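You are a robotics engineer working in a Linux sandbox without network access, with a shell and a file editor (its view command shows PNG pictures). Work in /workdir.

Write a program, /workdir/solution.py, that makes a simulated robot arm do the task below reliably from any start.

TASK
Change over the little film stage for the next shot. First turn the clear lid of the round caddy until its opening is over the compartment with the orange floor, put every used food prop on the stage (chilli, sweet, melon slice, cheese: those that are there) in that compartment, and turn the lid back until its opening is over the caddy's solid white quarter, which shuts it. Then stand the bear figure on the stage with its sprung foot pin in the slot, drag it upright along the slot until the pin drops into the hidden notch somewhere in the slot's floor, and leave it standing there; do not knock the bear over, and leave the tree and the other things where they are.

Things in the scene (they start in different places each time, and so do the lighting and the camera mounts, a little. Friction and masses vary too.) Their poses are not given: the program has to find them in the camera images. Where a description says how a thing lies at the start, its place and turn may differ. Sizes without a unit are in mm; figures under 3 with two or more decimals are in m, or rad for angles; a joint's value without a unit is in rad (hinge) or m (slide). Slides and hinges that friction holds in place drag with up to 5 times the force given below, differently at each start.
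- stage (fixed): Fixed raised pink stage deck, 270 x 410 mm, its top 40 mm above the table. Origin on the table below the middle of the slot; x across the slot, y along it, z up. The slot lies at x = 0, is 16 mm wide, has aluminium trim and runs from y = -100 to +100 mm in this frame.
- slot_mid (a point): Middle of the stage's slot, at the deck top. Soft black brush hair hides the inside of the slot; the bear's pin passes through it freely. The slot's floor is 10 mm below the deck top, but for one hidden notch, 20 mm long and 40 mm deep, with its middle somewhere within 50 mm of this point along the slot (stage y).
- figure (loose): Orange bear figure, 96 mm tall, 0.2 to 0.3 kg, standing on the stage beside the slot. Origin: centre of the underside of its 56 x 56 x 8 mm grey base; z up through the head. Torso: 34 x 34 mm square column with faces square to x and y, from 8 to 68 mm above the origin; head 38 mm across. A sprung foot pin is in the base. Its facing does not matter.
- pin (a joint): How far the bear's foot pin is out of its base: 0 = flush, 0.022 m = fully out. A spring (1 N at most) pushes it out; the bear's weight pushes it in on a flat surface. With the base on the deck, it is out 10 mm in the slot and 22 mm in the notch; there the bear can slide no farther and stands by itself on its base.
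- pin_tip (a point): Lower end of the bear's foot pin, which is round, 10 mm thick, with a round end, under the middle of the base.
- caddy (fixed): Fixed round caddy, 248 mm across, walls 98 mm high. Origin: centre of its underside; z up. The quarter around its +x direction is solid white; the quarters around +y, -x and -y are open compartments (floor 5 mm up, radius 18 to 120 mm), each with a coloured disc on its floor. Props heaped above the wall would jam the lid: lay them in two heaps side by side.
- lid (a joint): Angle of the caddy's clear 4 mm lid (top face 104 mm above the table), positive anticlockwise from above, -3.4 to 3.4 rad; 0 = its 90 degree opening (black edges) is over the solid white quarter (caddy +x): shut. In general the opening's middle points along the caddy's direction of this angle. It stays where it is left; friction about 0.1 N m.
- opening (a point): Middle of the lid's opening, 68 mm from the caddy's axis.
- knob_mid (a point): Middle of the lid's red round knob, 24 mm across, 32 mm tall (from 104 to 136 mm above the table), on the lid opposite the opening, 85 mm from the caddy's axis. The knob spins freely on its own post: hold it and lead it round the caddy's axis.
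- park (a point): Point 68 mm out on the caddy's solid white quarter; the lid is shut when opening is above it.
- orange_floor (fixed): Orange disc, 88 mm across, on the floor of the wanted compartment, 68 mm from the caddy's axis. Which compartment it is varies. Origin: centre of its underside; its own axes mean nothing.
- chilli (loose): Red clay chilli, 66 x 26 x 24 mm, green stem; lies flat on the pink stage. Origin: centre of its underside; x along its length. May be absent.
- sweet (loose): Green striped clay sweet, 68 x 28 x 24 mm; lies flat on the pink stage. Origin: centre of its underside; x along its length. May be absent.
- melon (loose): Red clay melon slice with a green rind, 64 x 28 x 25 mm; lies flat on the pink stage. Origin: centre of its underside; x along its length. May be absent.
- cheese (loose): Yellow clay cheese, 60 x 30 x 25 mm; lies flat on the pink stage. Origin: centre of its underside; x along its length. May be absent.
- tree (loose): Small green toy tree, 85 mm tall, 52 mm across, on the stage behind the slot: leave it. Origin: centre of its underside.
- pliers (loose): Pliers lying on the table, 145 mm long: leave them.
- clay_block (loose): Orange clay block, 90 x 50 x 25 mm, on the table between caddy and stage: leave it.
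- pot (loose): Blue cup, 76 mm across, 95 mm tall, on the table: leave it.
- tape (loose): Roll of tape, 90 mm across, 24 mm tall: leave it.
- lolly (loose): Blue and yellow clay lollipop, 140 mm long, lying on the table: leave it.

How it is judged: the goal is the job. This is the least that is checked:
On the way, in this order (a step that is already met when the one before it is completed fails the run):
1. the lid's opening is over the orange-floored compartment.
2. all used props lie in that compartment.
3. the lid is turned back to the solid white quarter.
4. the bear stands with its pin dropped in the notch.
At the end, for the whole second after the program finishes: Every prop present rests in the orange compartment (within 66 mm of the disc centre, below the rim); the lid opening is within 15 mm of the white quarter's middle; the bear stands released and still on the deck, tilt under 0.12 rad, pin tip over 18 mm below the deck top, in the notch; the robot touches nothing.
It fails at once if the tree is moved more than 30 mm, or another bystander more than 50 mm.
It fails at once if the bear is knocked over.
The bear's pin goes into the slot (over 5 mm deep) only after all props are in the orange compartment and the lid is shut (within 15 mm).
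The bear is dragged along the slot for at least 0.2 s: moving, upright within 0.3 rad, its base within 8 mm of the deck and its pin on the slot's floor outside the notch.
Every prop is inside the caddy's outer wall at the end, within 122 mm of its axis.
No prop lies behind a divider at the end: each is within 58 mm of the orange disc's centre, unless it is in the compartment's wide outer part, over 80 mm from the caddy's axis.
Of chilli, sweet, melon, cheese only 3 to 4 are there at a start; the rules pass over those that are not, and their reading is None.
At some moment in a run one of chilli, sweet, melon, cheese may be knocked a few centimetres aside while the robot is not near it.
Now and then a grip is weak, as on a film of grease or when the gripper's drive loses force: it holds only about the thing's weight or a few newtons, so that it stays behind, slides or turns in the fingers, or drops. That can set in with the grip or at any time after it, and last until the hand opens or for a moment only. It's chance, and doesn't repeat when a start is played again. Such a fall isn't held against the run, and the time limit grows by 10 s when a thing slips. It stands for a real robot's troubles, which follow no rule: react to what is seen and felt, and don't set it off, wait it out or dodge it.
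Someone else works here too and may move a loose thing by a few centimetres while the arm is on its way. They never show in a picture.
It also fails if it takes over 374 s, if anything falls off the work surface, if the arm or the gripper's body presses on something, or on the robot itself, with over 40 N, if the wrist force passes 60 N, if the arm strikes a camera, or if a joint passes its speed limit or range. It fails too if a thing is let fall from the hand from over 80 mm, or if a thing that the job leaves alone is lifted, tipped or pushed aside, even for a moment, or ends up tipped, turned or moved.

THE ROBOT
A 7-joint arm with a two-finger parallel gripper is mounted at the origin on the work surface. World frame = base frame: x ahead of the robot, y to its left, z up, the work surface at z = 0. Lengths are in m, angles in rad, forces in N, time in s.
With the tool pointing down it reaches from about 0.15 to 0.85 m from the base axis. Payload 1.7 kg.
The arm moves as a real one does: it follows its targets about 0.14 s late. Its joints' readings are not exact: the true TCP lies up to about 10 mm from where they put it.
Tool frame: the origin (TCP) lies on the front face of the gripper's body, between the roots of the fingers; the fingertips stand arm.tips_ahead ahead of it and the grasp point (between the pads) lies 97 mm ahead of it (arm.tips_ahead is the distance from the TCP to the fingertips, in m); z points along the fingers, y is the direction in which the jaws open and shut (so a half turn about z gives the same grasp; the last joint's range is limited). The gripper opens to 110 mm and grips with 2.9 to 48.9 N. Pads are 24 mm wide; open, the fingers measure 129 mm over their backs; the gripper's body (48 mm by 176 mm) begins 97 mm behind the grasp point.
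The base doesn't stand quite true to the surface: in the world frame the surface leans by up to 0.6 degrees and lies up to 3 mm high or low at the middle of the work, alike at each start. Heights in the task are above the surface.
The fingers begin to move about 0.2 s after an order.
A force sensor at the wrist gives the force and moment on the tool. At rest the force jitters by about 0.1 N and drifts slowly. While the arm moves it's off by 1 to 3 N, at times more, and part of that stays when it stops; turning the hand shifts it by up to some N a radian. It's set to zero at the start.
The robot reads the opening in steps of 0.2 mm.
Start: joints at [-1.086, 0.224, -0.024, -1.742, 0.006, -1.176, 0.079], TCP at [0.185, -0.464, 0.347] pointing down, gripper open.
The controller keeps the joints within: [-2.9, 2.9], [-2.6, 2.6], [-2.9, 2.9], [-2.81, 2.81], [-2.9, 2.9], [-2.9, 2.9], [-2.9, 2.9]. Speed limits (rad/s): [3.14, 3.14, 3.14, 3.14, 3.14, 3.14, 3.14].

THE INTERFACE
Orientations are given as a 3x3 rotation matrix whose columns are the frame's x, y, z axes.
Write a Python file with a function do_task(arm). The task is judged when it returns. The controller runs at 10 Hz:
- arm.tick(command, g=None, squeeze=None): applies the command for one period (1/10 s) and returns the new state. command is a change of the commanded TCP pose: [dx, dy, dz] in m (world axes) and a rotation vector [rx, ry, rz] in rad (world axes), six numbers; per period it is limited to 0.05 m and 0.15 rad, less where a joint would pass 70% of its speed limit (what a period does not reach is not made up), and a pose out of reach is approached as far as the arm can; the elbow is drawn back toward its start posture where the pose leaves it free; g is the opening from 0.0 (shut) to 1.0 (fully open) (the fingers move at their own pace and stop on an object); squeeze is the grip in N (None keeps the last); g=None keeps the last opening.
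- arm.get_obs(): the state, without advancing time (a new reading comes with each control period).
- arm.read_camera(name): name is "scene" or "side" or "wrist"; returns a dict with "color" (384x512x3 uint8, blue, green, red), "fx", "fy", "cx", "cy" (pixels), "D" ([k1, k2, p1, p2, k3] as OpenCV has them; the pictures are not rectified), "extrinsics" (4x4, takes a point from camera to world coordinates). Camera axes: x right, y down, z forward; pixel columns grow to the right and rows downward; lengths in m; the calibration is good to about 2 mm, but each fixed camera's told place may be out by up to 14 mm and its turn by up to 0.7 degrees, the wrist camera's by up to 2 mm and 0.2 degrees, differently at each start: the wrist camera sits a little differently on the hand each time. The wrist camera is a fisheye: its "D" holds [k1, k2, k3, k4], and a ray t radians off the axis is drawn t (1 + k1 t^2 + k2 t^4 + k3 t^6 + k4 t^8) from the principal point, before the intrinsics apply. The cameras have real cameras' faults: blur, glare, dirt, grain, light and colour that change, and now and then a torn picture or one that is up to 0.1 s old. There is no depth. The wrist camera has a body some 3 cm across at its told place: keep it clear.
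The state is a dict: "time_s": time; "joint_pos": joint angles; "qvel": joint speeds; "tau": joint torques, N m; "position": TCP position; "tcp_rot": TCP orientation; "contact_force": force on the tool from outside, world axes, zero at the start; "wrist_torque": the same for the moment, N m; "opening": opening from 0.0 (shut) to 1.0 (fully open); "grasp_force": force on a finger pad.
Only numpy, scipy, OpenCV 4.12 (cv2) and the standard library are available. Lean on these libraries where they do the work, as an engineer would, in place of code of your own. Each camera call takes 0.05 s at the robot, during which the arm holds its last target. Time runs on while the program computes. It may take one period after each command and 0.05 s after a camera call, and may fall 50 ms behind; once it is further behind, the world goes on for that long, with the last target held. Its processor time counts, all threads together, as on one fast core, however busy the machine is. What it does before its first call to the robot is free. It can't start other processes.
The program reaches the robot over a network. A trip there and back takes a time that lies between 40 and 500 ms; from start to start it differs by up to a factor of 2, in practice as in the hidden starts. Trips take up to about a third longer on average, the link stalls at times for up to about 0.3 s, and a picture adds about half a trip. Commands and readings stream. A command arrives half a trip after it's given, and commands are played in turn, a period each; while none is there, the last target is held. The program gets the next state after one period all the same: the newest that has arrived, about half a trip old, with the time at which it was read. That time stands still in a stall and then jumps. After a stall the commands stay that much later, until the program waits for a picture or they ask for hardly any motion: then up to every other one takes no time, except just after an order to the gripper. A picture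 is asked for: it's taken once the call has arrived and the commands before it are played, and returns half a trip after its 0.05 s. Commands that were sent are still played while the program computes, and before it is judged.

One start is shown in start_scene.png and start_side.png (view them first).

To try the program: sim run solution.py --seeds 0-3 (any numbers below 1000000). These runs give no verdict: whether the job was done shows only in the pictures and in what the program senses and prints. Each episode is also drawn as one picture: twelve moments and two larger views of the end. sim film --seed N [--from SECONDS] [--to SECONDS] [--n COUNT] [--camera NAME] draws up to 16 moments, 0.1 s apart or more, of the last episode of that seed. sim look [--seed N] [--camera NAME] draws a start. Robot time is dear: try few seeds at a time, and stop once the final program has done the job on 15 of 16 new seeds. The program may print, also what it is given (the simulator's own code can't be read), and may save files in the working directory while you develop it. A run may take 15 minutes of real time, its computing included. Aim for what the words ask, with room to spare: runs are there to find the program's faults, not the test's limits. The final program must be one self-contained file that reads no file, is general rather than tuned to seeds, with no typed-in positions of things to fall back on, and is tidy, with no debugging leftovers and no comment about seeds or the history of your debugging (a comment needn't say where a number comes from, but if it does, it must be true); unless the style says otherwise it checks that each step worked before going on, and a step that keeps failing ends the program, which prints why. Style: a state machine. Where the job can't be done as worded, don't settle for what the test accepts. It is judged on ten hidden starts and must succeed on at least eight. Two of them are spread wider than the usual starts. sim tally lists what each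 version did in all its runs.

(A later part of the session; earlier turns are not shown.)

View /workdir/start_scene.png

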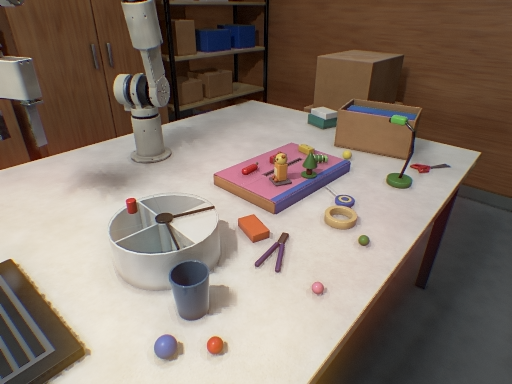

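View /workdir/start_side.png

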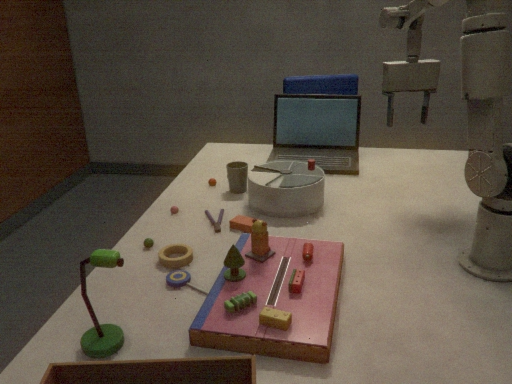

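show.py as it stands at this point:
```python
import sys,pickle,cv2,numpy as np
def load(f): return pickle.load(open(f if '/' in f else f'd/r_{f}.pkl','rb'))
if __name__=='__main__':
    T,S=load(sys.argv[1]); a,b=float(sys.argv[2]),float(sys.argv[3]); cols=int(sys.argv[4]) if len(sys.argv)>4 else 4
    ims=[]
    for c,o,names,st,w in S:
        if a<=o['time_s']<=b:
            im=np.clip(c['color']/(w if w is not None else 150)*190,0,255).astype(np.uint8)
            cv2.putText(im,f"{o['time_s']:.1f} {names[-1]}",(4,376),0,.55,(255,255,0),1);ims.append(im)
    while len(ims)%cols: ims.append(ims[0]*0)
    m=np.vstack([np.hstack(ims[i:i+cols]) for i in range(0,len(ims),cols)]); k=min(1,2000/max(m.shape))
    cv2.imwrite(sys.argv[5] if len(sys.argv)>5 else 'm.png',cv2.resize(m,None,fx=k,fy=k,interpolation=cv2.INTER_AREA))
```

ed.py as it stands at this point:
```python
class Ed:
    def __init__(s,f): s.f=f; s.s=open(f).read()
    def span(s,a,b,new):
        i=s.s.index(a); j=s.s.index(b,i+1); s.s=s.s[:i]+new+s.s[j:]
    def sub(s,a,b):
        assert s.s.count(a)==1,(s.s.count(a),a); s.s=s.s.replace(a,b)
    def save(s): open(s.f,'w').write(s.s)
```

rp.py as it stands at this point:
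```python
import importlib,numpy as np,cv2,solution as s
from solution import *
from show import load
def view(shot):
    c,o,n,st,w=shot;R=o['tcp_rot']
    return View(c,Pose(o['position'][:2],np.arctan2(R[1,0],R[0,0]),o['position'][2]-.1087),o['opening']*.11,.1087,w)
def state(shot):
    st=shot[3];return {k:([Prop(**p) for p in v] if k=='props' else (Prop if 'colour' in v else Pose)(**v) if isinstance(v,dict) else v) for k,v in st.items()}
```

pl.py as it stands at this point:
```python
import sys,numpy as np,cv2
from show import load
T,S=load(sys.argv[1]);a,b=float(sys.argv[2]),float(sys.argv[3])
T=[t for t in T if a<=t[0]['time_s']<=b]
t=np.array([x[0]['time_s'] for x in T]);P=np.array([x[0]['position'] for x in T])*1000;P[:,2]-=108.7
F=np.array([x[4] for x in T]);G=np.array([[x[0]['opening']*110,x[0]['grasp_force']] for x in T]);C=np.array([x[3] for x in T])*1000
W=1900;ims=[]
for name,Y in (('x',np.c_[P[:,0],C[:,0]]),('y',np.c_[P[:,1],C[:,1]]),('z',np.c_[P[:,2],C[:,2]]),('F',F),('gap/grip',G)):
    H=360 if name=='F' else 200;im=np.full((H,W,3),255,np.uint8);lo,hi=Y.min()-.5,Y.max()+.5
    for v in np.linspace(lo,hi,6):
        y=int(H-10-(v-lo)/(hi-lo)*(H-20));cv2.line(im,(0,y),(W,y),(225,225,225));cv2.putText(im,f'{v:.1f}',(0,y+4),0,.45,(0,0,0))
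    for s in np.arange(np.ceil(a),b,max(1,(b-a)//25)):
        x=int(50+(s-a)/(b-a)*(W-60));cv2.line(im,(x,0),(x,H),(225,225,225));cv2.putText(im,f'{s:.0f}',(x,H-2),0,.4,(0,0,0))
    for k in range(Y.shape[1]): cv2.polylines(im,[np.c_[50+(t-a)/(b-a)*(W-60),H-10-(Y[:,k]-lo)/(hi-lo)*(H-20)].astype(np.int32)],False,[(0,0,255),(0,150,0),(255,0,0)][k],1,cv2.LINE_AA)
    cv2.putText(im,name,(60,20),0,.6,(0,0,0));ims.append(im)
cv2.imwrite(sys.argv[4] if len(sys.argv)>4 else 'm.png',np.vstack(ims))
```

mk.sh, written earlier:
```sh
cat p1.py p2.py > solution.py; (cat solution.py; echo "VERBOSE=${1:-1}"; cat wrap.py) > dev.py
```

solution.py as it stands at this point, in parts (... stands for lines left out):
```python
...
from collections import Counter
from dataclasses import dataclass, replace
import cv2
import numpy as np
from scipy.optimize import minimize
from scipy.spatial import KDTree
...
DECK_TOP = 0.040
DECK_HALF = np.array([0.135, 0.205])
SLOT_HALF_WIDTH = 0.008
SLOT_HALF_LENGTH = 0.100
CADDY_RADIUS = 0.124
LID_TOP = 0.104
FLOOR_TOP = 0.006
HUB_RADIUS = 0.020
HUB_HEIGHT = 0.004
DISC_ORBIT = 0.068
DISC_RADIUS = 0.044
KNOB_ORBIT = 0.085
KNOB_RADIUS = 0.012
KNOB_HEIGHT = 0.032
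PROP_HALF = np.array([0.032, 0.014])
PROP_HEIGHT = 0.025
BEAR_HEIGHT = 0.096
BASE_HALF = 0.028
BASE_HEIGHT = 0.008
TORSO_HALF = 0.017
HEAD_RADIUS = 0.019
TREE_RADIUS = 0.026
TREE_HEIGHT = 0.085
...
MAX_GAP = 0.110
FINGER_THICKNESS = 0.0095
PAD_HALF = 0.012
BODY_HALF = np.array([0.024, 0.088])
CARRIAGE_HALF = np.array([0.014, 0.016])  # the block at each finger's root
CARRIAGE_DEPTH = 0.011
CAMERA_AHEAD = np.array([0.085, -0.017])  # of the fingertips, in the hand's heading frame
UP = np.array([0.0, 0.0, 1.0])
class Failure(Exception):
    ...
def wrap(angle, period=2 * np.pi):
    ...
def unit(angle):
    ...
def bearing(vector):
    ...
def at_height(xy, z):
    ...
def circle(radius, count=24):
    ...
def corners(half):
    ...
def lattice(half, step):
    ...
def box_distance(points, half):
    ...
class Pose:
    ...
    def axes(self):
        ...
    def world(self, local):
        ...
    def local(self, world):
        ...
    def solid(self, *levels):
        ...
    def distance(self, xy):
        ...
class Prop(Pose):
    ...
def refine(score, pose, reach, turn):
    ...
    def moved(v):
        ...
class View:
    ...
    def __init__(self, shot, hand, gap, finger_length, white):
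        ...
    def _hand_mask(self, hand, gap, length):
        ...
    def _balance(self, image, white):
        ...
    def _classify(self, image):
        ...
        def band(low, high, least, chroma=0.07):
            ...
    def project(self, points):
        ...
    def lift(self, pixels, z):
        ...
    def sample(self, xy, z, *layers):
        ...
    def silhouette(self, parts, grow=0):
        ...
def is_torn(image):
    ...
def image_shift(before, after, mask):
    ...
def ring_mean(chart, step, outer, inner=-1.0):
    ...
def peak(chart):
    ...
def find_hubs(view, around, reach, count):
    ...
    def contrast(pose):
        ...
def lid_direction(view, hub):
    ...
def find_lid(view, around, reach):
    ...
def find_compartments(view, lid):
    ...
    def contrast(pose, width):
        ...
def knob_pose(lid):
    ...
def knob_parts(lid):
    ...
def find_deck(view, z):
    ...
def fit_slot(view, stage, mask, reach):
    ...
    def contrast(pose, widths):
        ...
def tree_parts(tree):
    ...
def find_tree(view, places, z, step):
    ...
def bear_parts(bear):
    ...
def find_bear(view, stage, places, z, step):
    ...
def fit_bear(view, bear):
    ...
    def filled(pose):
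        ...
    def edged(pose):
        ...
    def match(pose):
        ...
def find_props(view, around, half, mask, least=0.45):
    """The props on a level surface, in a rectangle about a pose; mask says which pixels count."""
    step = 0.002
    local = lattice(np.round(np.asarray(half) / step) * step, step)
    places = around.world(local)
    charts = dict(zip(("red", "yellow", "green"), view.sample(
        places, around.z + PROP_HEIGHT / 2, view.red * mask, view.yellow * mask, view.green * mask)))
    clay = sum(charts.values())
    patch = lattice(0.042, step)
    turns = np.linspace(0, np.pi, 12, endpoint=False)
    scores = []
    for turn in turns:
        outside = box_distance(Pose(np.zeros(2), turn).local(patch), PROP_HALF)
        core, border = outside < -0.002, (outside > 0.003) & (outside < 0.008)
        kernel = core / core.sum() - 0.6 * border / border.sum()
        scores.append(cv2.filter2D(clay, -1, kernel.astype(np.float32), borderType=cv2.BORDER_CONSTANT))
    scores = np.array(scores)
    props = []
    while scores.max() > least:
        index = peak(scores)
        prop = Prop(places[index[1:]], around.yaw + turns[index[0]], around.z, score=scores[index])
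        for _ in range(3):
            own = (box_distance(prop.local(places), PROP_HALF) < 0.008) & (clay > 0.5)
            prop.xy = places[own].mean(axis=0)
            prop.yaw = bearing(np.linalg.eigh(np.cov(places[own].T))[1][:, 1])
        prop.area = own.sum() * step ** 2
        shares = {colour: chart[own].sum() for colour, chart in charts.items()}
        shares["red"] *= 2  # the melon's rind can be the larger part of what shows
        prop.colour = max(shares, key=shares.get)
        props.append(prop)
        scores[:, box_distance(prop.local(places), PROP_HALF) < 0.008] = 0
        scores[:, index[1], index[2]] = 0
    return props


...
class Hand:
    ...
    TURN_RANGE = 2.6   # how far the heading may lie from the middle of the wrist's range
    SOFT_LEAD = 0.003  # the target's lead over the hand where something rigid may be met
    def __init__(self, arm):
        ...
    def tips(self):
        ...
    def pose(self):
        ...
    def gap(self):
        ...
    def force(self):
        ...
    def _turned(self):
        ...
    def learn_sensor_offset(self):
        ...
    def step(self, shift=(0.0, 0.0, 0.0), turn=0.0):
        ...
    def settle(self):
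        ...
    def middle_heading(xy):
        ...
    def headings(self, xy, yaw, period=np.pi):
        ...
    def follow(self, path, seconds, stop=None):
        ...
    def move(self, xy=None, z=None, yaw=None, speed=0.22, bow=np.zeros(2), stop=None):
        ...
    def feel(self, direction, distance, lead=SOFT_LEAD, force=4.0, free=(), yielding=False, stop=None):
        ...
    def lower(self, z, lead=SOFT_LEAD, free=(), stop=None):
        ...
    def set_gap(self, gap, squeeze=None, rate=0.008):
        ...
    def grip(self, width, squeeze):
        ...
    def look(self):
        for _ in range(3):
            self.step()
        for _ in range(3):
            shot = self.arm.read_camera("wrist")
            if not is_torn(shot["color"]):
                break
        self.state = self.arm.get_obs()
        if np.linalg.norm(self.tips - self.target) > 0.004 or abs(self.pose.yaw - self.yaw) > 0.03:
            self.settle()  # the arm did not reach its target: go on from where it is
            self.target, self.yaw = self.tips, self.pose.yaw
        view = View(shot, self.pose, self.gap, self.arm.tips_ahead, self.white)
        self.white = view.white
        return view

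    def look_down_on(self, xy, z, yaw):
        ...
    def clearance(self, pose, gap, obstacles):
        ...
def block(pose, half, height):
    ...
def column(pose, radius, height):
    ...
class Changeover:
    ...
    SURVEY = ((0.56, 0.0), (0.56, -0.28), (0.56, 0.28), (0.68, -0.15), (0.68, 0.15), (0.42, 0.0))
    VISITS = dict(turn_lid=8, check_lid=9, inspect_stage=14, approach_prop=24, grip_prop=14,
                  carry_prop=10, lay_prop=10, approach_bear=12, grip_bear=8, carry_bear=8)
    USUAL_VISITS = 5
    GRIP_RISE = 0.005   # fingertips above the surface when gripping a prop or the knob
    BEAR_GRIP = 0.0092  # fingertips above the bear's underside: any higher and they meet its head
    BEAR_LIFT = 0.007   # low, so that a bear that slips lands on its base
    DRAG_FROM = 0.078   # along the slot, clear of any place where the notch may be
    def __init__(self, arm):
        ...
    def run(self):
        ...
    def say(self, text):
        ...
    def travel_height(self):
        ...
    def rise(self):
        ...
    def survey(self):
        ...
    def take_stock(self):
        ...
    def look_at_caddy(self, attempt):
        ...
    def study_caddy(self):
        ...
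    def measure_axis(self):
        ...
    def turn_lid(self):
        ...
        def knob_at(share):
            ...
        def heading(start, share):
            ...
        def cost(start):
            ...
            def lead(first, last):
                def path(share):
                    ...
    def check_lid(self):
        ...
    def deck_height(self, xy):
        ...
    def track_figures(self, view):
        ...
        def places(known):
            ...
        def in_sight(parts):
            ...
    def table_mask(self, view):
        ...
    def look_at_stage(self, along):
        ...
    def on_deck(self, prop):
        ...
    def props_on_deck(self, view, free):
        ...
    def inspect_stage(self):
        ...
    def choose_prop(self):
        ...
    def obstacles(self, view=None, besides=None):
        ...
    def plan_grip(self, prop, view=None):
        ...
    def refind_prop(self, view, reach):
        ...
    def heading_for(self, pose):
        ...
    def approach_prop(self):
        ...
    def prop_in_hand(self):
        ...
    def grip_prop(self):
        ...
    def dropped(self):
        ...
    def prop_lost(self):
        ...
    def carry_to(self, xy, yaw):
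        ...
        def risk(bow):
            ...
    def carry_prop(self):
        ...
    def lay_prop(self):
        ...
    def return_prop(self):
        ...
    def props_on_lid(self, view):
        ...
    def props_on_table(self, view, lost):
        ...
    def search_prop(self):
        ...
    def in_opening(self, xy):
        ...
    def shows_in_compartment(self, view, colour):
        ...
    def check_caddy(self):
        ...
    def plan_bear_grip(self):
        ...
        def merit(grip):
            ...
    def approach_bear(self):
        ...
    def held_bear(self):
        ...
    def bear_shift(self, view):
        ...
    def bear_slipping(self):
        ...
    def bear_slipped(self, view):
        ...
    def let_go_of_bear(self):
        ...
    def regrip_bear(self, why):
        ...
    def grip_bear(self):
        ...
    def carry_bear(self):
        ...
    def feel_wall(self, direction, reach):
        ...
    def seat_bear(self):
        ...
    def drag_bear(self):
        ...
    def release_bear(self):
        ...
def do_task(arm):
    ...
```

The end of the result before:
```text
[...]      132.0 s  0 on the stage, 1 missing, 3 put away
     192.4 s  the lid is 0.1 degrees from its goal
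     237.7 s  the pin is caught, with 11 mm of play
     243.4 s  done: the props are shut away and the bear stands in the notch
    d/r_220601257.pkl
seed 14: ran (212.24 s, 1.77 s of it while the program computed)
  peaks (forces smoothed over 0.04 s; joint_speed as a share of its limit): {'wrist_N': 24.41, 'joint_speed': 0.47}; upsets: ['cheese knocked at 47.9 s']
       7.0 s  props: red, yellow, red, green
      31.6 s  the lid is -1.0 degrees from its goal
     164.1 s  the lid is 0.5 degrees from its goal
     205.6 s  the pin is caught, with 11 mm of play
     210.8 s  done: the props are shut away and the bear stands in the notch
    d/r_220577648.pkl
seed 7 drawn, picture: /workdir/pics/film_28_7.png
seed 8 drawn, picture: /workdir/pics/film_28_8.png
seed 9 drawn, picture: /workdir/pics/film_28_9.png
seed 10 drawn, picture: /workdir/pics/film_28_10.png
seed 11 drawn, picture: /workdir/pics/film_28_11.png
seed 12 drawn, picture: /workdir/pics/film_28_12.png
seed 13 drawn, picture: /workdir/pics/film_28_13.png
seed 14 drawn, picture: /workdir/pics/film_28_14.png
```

```bash
cd /workdir; cat > ver.py <<'E'
import sys,re,cv2,numpy as np
from show import load
t=open(sys.argv[1]).read()
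recs=re.findall(r'd/r_\d+.pkl',t);films=re.findall(r'seed (\d+) drawn, picture: (\S+)',t);rows=[]
for i,(s,f) in enumerate(films):
    im=cv2.imread(f);parts=[cv2.resize(im[675:],(800,300),interpolation=cv2.INTER_AREA)]
    if recs:
        S=load(recs[i])[1];sh=[x for x in S if x[2][-1]=='check_lid']
        c=sh[-1] if sh else S[-1];parts.append(cv2.resize(np.clip(c[0]['color']/c[4]*200,0,255).astype(np.uint8)[0:250,130:380],(300,300)))
    r=np.hstack(parts);cv2.putText(r,s,(5,290),0,1,(255,255,0),2);rows.append(r)
if len(rows)%2: rows.append(rows[0]*0)
for k in range(0,len(rows),8):
    rr=rows[k:k+8];m=np.vstack([np.hstack(rr[i:i+2]) for i in range(0,len(rr),2)]);cv2.imwrite(f'v{k//8}.png',m)
E
python3 ver.py log1.txt; python3 show.py 220158352 40 70 4; python3 show.py 220601257 120 155 4 m2.png; sed -n '/^seed 10:/,/^seed 11:/p' log1.txt | sed -n 14,34p
```

View /workdir/v0.png

View /workdir/m.png

View /workdir/m2.png

```text
      36.3 s  3 on the stage, 0 missing, 0 put away
      36.3 s  approach_prop
      41.1 s  grip_prop
               . grip 27.0 15.0
               . prop_in_hand 4.0
      52.0 s  carry_prop
      55.0 s  lay_prop
      64.6 s  approach_prop
      69.6 s  grip_prop
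               . grip 26.0 14.9
               . prop_in_hand 1.4
      79.5 s  the prop is not held well
      80.7 s  approach_prop
      84.5 s  grip_prop
               . grip 26.0 14.9
               . prop_in_hand -0.9
      92.2 s  carry_prop
      95.3 s  lay_prop
     108.7 s  approach_prop
     112.9 s  grip_prop
               . grip 28.0 14.9
```

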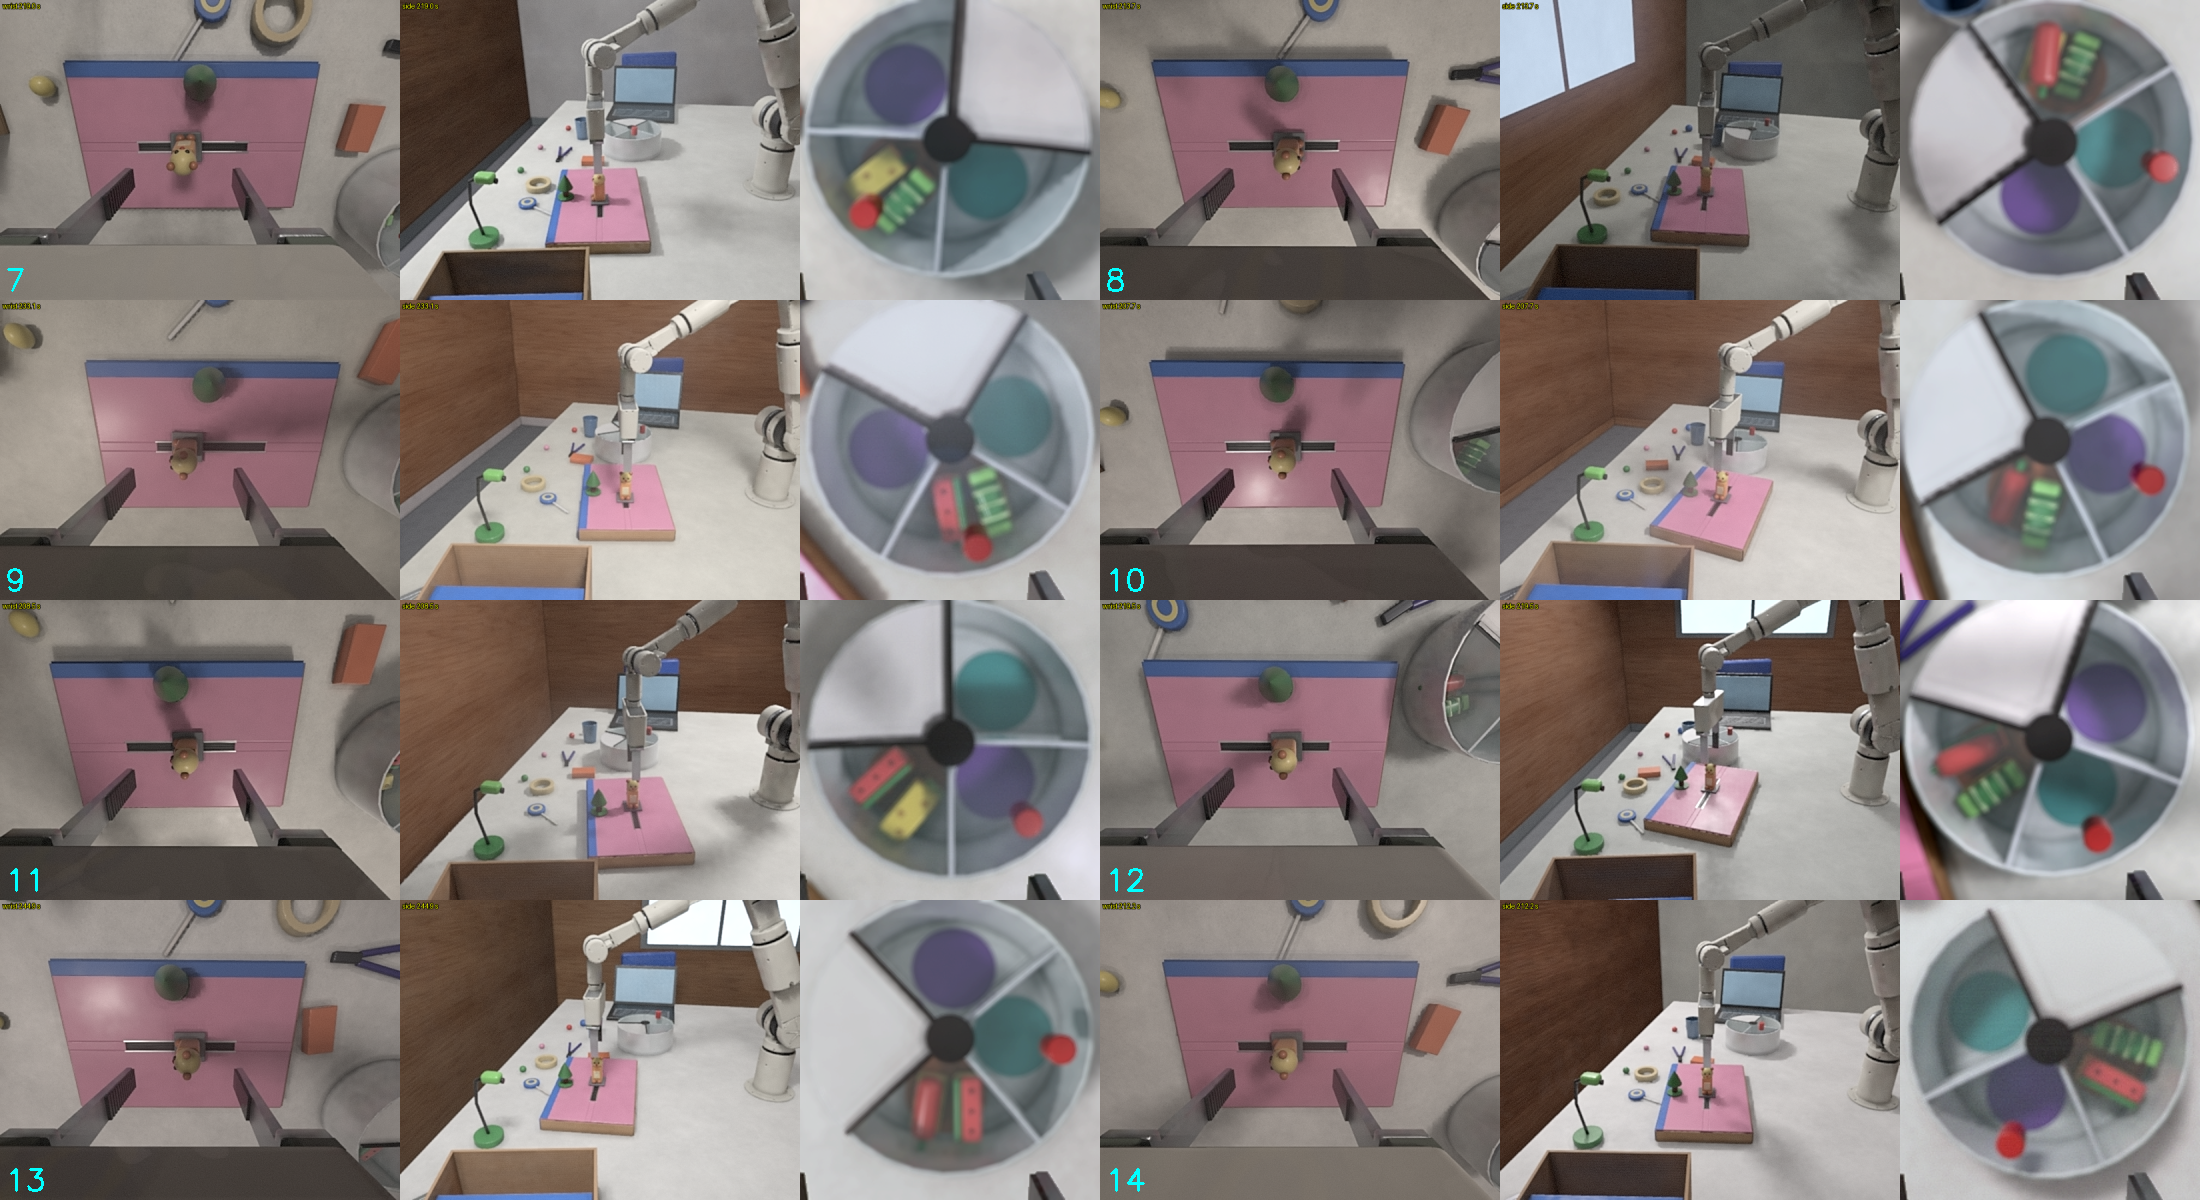

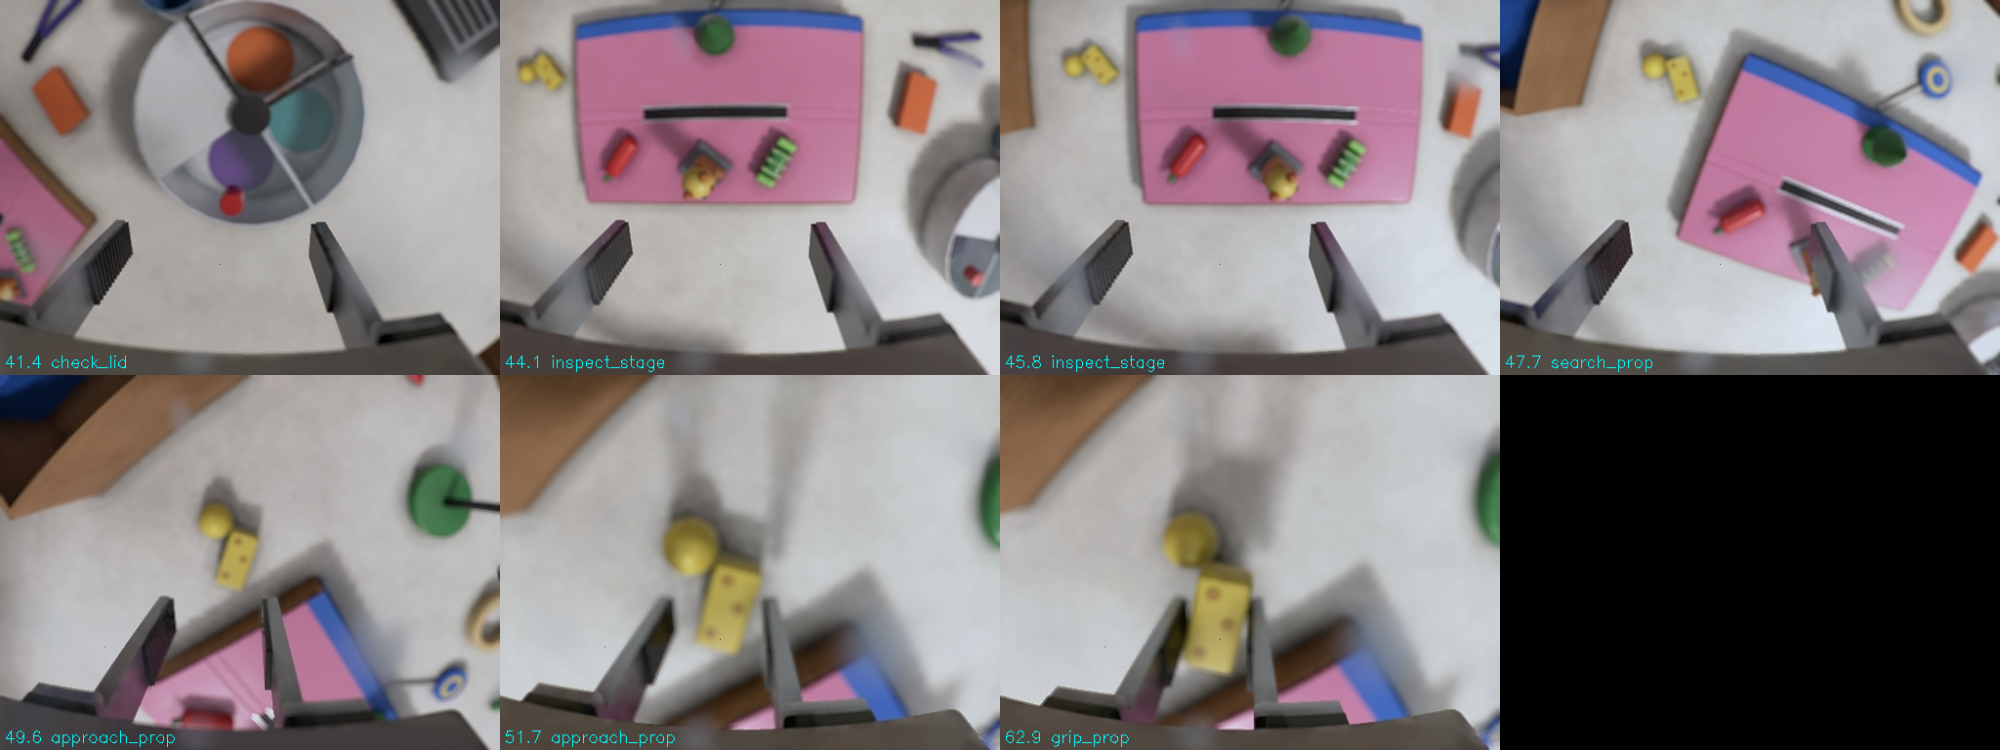

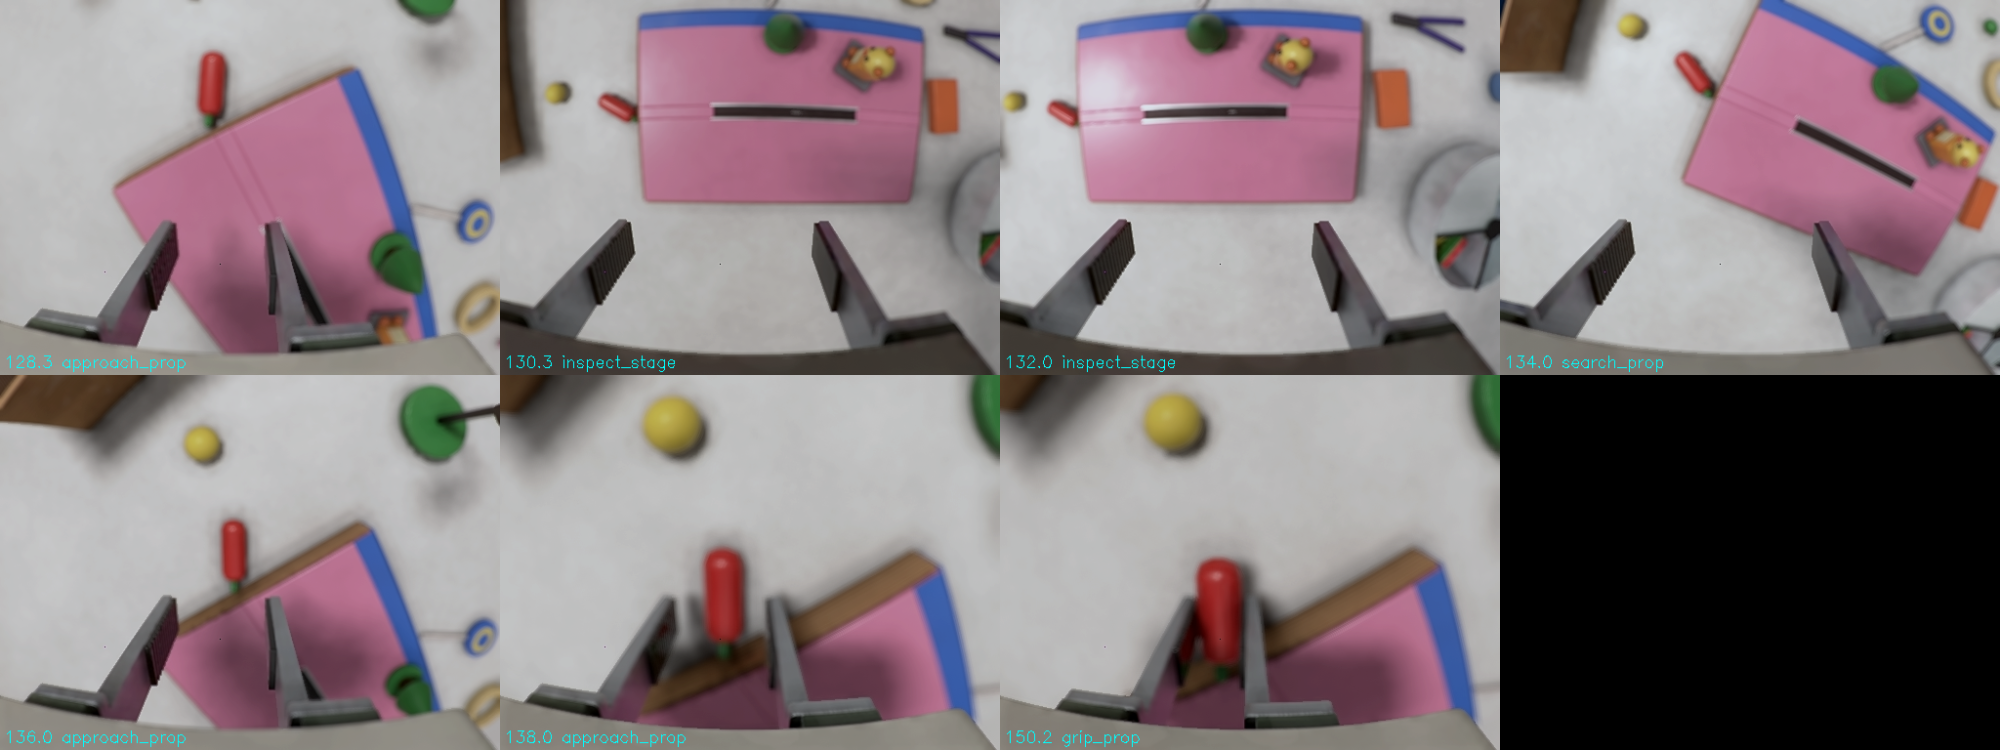

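```bash
cd /workdir; python3 - <<'E'
from ed import Ed
e=Ed('p1.py')
e.span("        for _ in range(3):\n            own =","        shares =",'''        prop, _ = refine(outlined, prop, 0.003, 0.12)
        for _ in range(2):
            own = (box_distance(prop.local(places), PROP_HALF) < 0.006) & (clay > 0.5)
            prop.xy = places[own].mean(axis=0) if own.any() else prop.xy
        prop.area = own.sum() * step ** 2
''')
e.sub("""    scores = np.array(scores)
    props = []
""","""    scores = np.array(scores)
    blurred = cv2.GaussianBlur(clay, (0, 0), 1.5)
    sides = lattice(PROP_HALF - 0.002, 0.003)

    def outlined(pose):
        cells = (around.local(pose.world(sides)) - local[0, 0]) / step
        return cv2.remap(blurred, cells.astype(np.float32), None, cv2.INTER_LINEAR).mean()

    props = []
""")
e.save()
E
sed -i 's/sides = lattice(PROP_HALF - 0.002, 0.003)/body = lattice(PROP_HALF + [0, 0.002], 0.003)/; s/pose.world(sides)/pose.world(body)/; s/outlined/covered/' p1.py
cp solution.py old.py; sh mk.sh
cat > t6.py <<'E'
from rp import *
import glob,old
D=[];ims=[]
for f in sorted(glob.glob('d/r_*')):
  T,S=load(f)
  for i,sh in enumerate(S):
    if sh[2][-1]=='approach_prop':
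        v=view(sh);st=state(sh);p=st['props'][0]
        a=find_props(v,Pose(p.xy,0,p.z),(.07,.07),v.clear);b=old.find_props(v,old.Pose(p.xy,0,p.z),(.07,.07),v.clear)
        if a and b:
            a=min(a,key=lambda q:q.distance(p.xy));b=min(b,key=lambda q:q.distance(p.xy))
            d=abs(wrap(a.yaw-b.yaw,np.pi));D.append((d,a.distance(b.xy)))
            im=cv2.resize(np.clip(sh[0]['color']/sh[4]*200,0,255).astype(np.uint8),None,fx=2,fy=2)
            for q,c in((a,(0,255,0)),(b,(255,0,0))): cv2.polylines(im,[(v.project(q.solid((corners(PROP_HALF),.0125)))*2).astype(np.int32)],True,c,1)
            ims.append((d,im[220:580,280:620]))
D=np.array(D);print(len(D),np.percentile(D,[50,90,100],axis=0))
ims.sort(key=lambda x:-x[0]);cv2.imwrite('m.png',np.vstack([np.hstack([x[1] for x in ims[i:i+6]]) for i in (0,6,12)]))
E
python3 t6.py; python3 pl.py 220152547 72 82 m2.png
```

View /workdir/m.png

View /workdir/m2.png

```text
126 [[0.01546292 0.        ]
 [0.05595607 0.0005664 ]
 [0.41428019 0.00830585]]
```

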